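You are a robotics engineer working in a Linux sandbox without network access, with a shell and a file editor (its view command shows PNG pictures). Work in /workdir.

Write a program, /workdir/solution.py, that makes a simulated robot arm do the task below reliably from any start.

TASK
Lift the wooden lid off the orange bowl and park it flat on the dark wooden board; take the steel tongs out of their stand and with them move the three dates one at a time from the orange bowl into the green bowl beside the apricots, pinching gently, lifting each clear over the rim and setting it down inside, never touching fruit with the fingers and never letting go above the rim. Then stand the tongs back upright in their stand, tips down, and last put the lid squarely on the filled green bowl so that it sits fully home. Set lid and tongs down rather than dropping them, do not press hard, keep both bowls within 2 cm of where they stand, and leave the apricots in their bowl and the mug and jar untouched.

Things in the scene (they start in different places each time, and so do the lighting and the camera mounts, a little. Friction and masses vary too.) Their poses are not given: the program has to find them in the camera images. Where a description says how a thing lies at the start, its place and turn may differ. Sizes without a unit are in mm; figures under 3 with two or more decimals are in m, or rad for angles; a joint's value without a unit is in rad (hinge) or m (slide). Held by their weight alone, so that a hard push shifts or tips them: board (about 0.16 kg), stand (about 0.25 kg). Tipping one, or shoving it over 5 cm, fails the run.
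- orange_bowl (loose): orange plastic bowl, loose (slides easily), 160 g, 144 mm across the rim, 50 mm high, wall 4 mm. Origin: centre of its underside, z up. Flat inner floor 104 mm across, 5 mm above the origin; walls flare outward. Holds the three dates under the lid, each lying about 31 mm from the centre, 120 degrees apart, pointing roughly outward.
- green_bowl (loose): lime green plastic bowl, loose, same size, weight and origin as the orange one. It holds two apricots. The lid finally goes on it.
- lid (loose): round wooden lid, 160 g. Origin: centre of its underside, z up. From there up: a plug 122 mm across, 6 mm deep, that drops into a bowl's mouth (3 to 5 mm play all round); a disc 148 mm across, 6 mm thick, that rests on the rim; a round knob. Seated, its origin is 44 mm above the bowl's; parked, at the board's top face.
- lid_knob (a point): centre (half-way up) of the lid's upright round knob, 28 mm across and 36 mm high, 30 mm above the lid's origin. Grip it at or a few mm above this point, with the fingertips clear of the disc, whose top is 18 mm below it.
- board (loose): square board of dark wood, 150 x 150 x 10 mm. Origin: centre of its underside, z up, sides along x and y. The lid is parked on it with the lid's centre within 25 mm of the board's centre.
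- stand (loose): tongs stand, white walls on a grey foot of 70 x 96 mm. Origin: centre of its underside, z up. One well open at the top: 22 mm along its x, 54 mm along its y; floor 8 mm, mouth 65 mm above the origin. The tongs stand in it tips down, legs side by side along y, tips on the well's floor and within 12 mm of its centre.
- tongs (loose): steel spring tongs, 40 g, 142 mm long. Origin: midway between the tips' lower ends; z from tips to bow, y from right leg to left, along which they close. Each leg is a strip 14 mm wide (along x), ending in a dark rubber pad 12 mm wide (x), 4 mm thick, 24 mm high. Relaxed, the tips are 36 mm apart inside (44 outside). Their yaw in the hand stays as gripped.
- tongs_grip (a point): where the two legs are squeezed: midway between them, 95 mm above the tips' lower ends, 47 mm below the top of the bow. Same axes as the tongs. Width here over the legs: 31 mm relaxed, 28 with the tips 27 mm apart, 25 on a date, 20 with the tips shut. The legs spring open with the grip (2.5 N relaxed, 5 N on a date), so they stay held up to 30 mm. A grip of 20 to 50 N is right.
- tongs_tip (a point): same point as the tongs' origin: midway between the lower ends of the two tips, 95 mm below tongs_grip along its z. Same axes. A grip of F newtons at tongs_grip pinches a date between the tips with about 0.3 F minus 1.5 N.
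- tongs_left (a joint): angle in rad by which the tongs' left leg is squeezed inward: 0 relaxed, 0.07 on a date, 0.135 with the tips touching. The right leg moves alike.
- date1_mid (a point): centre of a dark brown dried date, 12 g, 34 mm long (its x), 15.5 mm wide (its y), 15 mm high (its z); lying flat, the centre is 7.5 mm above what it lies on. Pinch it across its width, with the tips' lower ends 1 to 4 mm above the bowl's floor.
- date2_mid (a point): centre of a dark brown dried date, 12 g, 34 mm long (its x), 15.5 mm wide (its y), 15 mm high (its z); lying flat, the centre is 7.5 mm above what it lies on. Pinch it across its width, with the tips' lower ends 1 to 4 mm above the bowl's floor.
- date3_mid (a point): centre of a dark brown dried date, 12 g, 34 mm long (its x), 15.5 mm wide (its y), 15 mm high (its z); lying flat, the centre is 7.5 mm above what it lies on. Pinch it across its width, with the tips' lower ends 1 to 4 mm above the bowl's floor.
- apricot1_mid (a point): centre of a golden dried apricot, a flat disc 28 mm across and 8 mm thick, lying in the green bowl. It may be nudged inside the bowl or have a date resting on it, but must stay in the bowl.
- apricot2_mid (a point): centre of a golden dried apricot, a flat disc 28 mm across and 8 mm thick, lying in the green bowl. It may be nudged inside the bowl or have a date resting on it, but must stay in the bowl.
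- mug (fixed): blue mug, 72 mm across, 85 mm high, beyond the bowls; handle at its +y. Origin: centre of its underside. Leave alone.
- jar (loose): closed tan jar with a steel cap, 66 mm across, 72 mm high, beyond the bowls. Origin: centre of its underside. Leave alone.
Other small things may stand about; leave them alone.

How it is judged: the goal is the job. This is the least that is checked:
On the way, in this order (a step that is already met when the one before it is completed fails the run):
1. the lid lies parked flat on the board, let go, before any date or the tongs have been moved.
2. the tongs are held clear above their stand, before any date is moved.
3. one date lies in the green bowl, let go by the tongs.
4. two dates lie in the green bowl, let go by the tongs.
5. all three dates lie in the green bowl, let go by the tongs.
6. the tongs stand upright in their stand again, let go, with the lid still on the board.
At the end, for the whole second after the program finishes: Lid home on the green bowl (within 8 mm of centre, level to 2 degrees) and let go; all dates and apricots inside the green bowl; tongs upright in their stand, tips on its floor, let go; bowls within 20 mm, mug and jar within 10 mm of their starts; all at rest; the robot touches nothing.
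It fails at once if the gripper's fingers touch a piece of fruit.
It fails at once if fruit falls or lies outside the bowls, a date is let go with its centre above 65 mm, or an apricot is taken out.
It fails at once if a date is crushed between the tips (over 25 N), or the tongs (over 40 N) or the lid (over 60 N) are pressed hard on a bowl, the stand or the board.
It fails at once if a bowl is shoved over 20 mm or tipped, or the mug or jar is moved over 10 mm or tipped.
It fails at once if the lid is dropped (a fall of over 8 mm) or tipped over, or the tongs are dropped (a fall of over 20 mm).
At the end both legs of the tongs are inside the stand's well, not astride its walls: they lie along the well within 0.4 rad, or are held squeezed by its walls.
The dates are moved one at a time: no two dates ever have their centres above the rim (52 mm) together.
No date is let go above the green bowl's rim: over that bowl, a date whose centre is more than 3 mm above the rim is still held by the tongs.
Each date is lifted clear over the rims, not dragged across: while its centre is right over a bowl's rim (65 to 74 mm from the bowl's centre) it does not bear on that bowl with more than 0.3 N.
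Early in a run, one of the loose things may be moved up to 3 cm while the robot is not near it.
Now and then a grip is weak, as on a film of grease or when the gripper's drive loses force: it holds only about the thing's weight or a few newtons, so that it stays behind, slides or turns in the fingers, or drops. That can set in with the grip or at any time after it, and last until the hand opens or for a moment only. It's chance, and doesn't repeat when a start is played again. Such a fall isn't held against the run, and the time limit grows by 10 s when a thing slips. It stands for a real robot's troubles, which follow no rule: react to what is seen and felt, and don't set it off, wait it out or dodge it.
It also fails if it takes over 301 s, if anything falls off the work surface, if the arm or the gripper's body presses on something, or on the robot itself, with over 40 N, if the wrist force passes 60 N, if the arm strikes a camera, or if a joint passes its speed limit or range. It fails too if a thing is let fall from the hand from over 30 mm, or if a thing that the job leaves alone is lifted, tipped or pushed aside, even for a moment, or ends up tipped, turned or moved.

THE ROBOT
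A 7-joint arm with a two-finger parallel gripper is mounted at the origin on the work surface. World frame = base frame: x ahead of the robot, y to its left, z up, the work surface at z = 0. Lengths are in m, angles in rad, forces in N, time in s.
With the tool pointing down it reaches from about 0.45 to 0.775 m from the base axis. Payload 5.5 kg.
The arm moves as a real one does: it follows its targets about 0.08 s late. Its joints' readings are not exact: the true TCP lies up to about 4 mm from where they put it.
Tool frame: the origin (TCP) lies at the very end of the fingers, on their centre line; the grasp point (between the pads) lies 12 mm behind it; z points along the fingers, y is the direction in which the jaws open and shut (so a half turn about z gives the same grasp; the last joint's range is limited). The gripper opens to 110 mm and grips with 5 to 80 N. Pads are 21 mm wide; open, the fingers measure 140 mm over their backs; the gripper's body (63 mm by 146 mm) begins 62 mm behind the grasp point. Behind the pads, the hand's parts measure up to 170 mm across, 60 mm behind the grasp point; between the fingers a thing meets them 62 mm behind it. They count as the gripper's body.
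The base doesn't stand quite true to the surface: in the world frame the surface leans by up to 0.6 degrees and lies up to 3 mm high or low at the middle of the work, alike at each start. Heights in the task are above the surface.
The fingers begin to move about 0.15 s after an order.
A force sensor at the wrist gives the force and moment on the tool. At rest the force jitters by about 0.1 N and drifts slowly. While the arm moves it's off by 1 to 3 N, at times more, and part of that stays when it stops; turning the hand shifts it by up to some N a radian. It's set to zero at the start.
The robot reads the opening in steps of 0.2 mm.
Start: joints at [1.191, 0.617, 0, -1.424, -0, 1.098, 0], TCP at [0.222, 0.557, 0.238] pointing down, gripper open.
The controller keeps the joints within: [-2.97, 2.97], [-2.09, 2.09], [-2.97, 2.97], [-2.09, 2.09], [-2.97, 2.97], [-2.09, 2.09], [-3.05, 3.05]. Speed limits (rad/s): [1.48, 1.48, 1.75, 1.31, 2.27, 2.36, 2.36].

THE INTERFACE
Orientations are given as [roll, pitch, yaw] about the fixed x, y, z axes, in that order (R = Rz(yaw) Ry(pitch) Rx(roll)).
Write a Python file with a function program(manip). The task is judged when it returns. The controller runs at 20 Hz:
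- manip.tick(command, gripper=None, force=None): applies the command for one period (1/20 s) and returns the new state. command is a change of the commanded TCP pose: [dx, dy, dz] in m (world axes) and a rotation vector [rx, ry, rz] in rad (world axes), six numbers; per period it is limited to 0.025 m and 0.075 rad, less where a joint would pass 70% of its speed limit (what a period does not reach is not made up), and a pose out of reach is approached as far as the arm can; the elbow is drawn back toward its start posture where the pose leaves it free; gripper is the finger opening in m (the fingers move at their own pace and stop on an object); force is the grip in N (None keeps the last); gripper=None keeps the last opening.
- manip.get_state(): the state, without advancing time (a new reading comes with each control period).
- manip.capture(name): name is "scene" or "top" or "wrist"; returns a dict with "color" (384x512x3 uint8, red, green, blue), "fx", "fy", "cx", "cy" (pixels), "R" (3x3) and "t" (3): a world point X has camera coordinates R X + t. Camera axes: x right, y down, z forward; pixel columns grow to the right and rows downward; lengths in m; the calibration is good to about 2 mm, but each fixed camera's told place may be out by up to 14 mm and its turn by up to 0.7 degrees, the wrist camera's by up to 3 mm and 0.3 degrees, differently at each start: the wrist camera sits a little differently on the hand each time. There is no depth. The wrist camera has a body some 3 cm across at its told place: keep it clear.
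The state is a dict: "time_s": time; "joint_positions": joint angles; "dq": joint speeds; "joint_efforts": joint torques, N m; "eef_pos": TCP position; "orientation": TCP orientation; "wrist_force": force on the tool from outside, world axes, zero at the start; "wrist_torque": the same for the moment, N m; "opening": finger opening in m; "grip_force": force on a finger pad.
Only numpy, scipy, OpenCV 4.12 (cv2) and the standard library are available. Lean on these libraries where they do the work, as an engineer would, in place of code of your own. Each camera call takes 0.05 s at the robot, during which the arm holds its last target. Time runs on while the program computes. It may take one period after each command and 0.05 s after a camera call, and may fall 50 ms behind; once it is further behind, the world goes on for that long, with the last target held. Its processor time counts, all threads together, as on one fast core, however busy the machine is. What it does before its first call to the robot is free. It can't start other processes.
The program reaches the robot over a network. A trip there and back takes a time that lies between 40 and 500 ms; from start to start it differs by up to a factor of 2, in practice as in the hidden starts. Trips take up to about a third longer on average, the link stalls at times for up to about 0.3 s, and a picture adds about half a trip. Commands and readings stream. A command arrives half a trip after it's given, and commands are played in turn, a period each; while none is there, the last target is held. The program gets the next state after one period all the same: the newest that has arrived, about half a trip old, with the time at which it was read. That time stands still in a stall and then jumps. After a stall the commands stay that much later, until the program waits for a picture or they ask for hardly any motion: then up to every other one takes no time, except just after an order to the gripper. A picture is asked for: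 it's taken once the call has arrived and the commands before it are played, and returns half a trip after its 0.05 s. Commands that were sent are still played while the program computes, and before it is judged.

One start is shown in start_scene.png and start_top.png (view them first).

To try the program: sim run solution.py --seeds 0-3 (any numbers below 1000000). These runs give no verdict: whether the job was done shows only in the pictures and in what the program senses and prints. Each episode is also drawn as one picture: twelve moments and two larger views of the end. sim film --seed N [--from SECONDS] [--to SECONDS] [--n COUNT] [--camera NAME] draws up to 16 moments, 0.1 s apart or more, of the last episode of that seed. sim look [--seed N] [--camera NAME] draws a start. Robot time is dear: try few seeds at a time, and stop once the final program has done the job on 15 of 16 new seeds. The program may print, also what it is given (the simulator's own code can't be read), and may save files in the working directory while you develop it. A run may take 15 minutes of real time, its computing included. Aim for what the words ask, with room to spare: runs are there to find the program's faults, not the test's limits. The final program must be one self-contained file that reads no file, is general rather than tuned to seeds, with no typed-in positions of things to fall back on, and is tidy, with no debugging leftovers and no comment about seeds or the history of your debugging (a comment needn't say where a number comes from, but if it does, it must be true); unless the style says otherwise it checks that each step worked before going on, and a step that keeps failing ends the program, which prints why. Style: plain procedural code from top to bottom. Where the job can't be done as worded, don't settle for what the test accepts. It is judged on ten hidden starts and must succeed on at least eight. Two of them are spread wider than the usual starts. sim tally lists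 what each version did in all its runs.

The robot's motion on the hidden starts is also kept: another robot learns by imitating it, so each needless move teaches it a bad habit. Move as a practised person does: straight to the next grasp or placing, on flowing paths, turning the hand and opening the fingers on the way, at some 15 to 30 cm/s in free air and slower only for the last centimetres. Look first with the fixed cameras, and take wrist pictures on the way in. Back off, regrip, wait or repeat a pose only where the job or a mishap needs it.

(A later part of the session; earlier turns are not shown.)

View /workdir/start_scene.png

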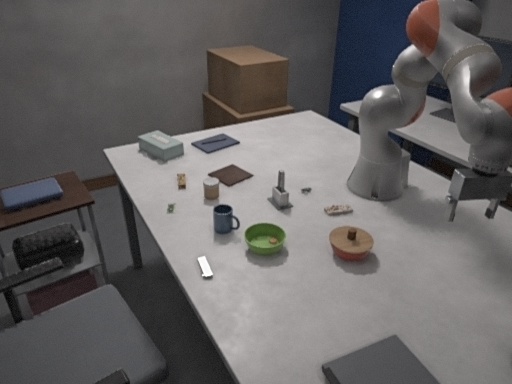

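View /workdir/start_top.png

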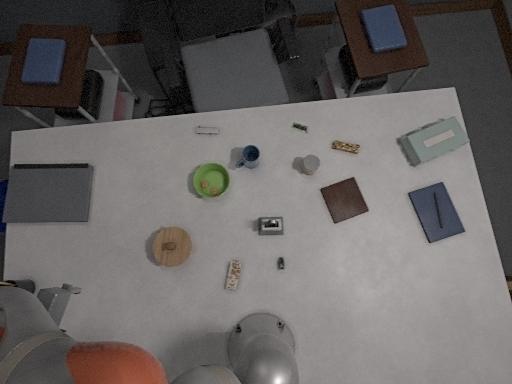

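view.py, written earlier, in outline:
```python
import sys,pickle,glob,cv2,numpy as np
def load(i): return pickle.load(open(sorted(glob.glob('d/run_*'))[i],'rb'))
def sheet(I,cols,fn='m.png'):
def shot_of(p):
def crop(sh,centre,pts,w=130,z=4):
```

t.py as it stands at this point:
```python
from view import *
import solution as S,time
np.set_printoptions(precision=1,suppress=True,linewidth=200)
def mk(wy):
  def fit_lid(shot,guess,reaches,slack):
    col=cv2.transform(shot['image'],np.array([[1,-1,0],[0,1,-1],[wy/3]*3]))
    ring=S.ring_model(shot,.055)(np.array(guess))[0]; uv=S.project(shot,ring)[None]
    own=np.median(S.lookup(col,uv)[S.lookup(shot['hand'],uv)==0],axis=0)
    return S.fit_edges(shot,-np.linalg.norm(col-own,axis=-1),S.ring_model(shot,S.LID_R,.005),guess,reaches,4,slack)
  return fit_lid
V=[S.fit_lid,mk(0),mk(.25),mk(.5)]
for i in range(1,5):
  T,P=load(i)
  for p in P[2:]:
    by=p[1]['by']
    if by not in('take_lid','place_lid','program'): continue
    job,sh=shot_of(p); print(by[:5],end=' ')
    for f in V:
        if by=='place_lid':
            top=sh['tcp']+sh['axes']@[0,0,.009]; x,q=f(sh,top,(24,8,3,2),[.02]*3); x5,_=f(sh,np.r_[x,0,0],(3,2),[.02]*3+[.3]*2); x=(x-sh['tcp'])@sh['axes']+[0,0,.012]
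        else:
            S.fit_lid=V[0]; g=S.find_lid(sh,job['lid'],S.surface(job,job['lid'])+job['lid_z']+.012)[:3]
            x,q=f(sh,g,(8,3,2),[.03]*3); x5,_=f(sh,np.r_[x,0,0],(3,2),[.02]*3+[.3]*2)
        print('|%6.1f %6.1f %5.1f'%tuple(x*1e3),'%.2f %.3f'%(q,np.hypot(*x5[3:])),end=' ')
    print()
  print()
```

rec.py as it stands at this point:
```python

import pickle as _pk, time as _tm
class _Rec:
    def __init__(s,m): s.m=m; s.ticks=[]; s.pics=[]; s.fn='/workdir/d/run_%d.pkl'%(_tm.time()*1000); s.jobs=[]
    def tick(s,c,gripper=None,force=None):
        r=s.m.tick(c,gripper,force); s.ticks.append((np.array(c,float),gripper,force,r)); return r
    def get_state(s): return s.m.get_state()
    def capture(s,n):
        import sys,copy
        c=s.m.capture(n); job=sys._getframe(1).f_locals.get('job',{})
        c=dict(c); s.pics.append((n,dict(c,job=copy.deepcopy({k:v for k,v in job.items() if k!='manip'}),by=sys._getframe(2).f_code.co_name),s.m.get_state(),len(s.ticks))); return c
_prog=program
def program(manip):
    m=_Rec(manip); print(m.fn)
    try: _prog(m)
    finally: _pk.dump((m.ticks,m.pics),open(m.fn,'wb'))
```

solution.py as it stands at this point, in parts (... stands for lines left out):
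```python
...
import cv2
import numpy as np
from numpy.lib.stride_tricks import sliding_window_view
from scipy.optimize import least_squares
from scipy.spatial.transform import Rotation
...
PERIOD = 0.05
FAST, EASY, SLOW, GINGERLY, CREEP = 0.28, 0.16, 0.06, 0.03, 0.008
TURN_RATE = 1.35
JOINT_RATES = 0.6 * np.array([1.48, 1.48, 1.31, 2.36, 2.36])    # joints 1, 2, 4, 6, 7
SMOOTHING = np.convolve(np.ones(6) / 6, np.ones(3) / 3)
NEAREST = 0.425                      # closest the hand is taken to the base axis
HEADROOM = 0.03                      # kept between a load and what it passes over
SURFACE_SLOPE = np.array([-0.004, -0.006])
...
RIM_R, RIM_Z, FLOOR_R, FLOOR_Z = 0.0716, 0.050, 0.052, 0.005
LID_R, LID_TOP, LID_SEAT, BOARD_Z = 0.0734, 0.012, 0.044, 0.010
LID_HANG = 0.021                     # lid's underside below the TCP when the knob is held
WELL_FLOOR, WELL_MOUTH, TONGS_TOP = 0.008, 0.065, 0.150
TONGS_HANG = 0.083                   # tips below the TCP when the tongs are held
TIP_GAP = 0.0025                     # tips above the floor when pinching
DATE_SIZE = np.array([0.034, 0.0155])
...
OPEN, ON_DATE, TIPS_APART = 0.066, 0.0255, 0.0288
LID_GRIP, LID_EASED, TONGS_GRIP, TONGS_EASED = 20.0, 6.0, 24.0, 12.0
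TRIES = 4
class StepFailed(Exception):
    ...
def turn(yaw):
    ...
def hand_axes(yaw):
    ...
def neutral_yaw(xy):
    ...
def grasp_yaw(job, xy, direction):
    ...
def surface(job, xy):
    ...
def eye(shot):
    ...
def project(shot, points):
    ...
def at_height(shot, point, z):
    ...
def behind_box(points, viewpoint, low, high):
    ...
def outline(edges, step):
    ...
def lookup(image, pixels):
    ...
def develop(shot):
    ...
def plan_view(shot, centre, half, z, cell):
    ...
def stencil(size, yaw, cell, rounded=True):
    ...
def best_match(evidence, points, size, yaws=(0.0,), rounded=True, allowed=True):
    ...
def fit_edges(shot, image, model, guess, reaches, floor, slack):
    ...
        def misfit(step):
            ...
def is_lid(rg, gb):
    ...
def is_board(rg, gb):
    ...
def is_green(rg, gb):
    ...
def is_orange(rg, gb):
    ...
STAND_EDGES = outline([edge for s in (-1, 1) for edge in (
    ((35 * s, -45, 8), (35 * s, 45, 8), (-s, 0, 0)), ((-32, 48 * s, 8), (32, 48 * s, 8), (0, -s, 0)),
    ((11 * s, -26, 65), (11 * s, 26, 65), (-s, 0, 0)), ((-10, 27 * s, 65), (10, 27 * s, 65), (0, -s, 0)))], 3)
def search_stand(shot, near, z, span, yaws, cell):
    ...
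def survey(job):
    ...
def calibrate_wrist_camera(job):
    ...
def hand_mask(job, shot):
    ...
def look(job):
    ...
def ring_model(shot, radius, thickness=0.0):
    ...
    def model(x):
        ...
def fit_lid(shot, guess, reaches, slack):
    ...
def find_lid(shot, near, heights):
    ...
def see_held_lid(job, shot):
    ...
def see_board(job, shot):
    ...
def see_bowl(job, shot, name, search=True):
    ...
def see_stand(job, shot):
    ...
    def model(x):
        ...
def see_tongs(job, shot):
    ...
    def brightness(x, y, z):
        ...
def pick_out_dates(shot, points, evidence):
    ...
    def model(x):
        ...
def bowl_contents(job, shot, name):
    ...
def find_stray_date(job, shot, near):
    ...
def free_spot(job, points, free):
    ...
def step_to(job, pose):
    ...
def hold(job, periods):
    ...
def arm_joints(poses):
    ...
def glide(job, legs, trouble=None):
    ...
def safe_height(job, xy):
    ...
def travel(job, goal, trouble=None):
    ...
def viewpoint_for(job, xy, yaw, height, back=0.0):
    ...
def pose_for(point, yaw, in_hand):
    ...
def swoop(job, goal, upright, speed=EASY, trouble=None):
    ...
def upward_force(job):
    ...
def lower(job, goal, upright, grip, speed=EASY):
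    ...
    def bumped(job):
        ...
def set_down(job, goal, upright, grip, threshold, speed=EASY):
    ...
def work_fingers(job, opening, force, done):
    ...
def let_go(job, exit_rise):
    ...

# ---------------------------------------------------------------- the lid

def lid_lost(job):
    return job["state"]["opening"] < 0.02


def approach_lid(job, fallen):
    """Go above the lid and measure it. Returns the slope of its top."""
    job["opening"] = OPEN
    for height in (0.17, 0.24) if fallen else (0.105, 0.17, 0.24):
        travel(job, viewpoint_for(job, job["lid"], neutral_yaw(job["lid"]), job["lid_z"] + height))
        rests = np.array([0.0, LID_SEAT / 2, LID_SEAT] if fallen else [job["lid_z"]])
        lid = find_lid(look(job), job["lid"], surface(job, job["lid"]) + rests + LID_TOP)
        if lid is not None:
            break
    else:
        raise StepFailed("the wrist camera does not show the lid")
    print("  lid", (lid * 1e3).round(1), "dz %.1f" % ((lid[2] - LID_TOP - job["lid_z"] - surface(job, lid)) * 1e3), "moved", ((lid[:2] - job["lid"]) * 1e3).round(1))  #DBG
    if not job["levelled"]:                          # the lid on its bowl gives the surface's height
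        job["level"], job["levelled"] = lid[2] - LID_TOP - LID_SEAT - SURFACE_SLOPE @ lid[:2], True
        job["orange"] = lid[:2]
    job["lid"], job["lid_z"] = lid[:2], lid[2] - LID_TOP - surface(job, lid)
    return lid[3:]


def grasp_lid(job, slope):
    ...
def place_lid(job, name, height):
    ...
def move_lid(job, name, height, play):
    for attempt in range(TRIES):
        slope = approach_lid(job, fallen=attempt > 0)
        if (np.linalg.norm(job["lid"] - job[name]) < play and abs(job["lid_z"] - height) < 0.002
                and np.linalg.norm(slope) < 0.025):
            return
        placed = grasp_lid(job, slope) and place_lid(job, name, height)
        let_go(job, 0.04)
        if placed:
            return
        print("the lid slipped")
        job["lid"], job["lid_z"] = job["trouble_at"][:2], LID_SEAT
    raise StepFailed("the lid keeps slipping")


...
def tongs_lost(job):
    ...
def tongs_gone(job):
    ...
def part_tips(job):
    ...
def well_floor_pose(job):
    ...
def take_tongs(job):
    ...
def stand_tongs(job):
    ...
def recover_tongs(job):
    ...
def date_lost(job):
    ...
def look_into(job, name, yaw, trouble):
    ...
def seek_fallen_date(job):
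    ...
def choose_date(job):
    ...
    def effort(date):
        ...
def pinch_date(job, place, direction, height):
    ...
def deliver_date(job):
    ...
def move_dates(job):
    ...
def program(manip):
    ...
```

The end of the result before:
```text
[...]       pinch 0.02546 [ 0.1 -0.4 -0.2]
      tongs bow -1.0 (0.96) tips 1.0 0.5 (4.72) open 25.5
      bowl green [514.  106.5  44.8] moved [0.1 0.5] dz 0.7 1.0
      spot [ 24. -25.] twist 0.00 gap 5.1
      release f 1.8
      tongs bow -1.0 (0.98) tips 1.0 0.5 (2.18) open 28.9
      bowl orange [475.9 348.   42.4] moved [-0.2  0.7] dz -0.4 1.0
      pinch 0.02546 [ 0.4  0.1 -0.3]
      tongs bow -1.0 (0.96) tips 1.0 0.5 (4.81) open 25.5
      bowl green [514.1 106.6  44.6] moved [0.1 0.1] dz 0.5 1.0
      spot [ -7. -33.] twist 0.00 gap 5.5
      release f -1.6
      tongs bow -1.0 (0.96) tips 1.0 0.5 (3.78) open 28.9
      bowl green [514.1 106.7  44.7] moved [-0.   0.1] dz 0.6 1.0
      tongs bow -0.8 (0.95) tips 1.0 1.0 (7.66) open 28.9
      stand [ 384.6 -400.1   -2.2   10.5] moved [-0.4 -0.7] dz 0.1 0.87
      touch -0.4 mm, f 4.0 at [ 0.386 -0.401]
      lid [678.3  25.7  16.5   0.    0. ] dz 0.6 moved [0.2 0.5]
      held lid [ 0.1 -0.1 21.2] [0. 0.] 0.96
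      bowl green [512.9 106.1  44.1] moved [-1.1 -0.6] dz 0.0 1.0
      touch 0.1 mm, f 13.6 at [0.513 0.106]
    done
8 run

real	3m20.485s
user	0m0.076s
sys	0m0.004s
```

```bash
cd /workdir; sed -i "s|s.fn='/workdir/d/run_%d.pkl'%(_tm.time()\*1000)|s.fn='/workdir/d/run_%d_%s.pkl'%(_tm.time()*1000,__import__('os').urandom(2).hex())|" rec.py; cat > t.py <<'E'
from view import *
import solution as S
np.set_printoptions(precision=1,suppress=True,linewidth=200)
n=len(glob.glob('d/run_*')); I=[]
for i in range(1,n):
    T,P=load(i); ev=[]
    for k in range(12,len(T)):
        c,g,f,s=T[k]
        if all(T[j][1]==g and T[j][2]==f for j in range(k-12,k)) and g is not None and g<.04:
            if (g==0 and abs(s['grip_force']-f)>1) or (g>0 and abs(s['grip_force']-2.85)>.35): ev.append((round(s['time_s'],1),round(s['grip_force'],1),round(s['opening']*1e3,1)))
    print(i,ev[:12])
    if i>4:
        L=[p for p in P if p[1]['by'] in('approach_lid',)][1:]+[p for p in P if p[1]['by']=='look_into'][-1:]+[p for p in P if p[1]['by']=='place_lid'][:1]+P[-1:]
        I+=[cv2.resize(p[1]['color'][...,::-1],None,fx=.7,fy=.7,interpolation=cv2.INTER_AREA) for p in L]
sheet(I,4)
E
python3 t.py; ls pics | tail -9
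```

View /workdir/m.png

```text
1 [(6.2, 13.4, 27.7)]
2 []
3 [(15.1, 3.3, 28.9), (15.2, 3.3, 28.9), (15.2, 3.3, 28.9)]
4 [(22.5, 2.3, 28.9), (22.5, 3.7, 28.9), (22.6, 3.7, 28.9), (22.6, 3.7, 28.9), (22.7, 3.7, 28.9), (22.7, 3.7, 28.9), (22.8, 3.7, 28.9), (22.8, 3.7, 28.9), (22.9, 3.7, 28.9), (22.9, 3.7, 28.9), (23.0, 3.7, 28.9), (23.0, 3.7, 28.9)]
5 []
6 []
7 []
8 []
9 [(12.3, 3.2, 28.9), (12.3, 3.2, 28.9), (12.4, 3.3, 28.9), (12.4, 3.3, 28.9)]
10 [(13.1, 3.4, 28.9), (13.2, 3.4, 28.9), (13.2, 3.4, 28.9), (13.3, 3.4, 28.9), (13.3, 3.2, 28.9)]
11 [(41.0, 2.3, 28.9)]
film_30_6.png
film_30_7.png
film_30_8.png
film_30_9.png
look_1.png
look_2.png
look_3.png
look_4.png
look_5.png
```

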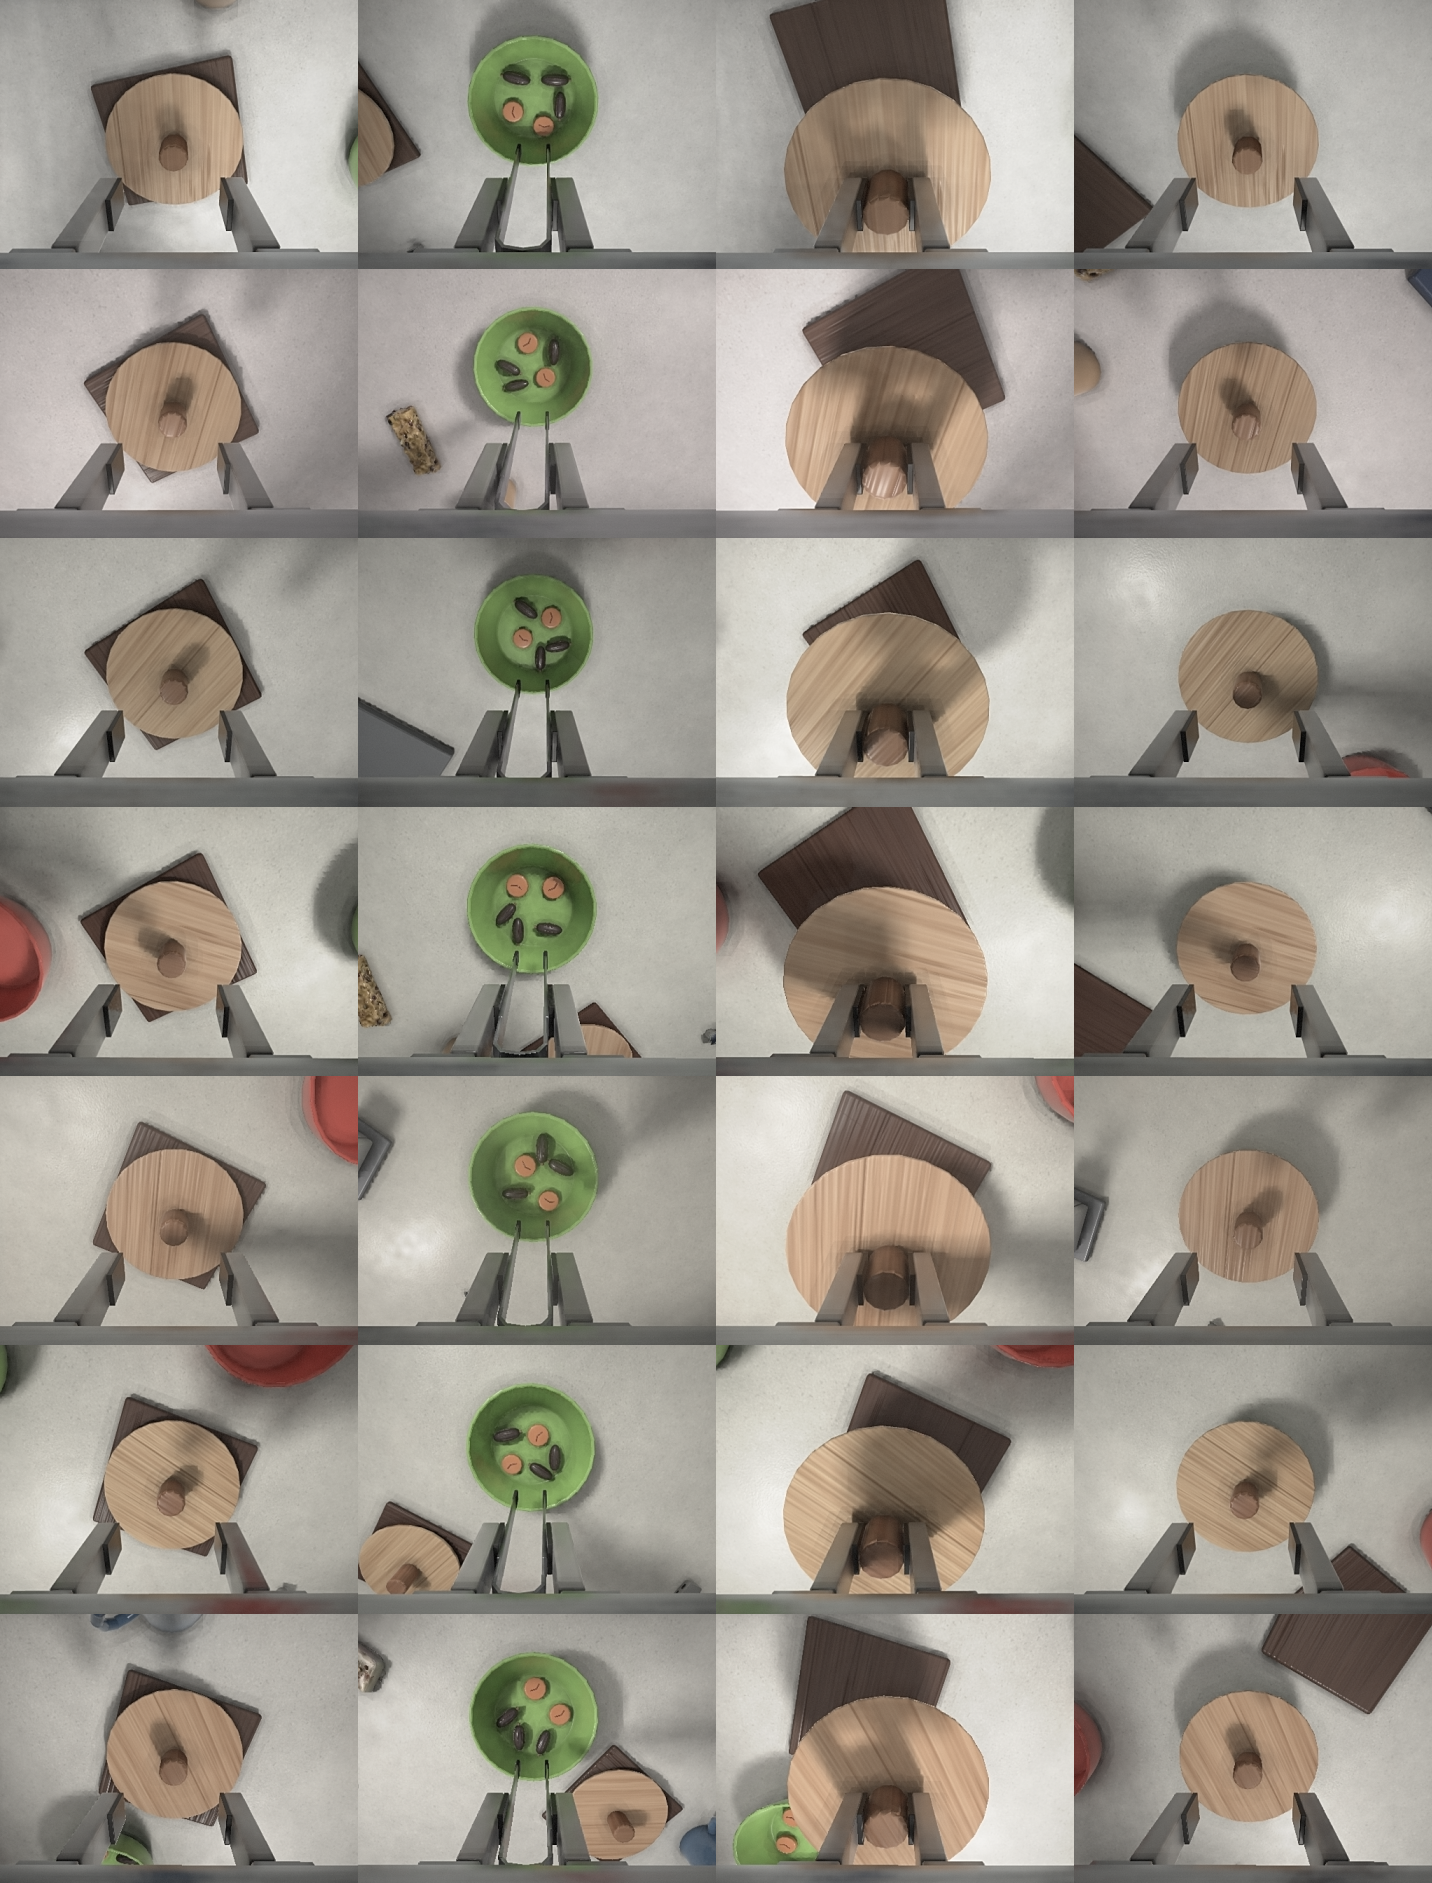

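```bash
cd /workdir; cat > t.py <<'E'
import numpy as np,cv2
from solution import turn
P=np.dstack(np.mgrid[-64:65,-64:65]).astype(float); R=np.linalg.norm(P,axis=-1)
discs = np.array([(0, 0, 8), (6, 0, 7.5), (-6, 0, 7.5), (12, 0, 5.5), (-12, 0, 5.5),(4, 14, 3), (-4, 14, 3), (4, -14, 3), (-4, -14, 3)])
def spot(free,y0,cap,wo,wp,wt):
    room=cv2.distanceTransform(free.astype('u1'),cv2.DIST_L2,5); best=(-99,)
    far=np.unravel_index(room.argmax(),room.shape); away=np.linalg.norm(P-P[far],axis=-1)
    for tw in np.arange(-1.5,1.51,.25):
        o=np.round(discs[:,:2]@turn(y0+tw)[:2,:2].T).astype(int)
        gap=np.min([np.roll(room,-a,(0,1))-r for a,r in zip(o,discs[:,2])],0)
        sc=np.minimum(gap,cap)+(wo*R+wp*away)*(gap>0)-wt*abs(tw); b=np.unravel_index(sc.argmax(),sc.shape)
        if sc[b]>best[0]: best=(sc[b],P[b],y0+tw,gap[b],abs(tw))
    return best
for pol in ((5,.08,0,2),(3,.08,0,2),(3,.08,.03,2),(3,.04,.04,1.5),(3,.15,0,1.5),(2.5,.08,.03,1.5)):
    rng=np.random.default_rng(0); G=[]
    for n in range(60):
        free=R<55; a=rng.uniform(0,6.28)
        for t in (a,a+rng.uniform(1.3,3.14)): free&=np.linalg.norm(P-rng.uniform(22,31)*np.array([np.cos(t),np.sin(t)]),axis=-1)>16
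        g=[]
        for k in range(3):
            _,p,y,gap,tw=spot(free,rng.uniform(0,3.14),*pol); free&=np.linalg.norm((P-p)@turn(y)[:2,:2]/[19,10],axis=-1)>1; g+=[gap,tw]
        G.append(g)
    G=np.array(G); print(pol,G.mean(0).round(2),np.percentile(G[:,4],[0,10,25]).round(1))
E
python3 t.py
```

```text
(5, 0.08, 0, 2) [5.09 0.   4.68 0.05 2.19 0.2 ] [-1.1  0.6  1.1]
(3, 0.08, 0, 2) [3.14 0.   3.16 0.   2.32 0.13] [0.  0.9 2. ]
(3, 0.08, 0.03, 2) [3.09 0.02 3.15 0.01 2.75 0.06] [0.1 1.2 2.9]
(3, 0.04, 0.04, 1.5) [3.09 0.03 3.07 0.01 2.86 0.05] [0.1 1.4 3. ]
(3, 0.15, 0, 1.5) [3.13 0.   3.15 0.   2.36 0.16] [0.  0.9 2. ]
(2.5, 0.08, 0.03, 1.5) [2.55 0.01 2.53 0.01 2.56 0.03] [0.6 2.5 2.5]
```

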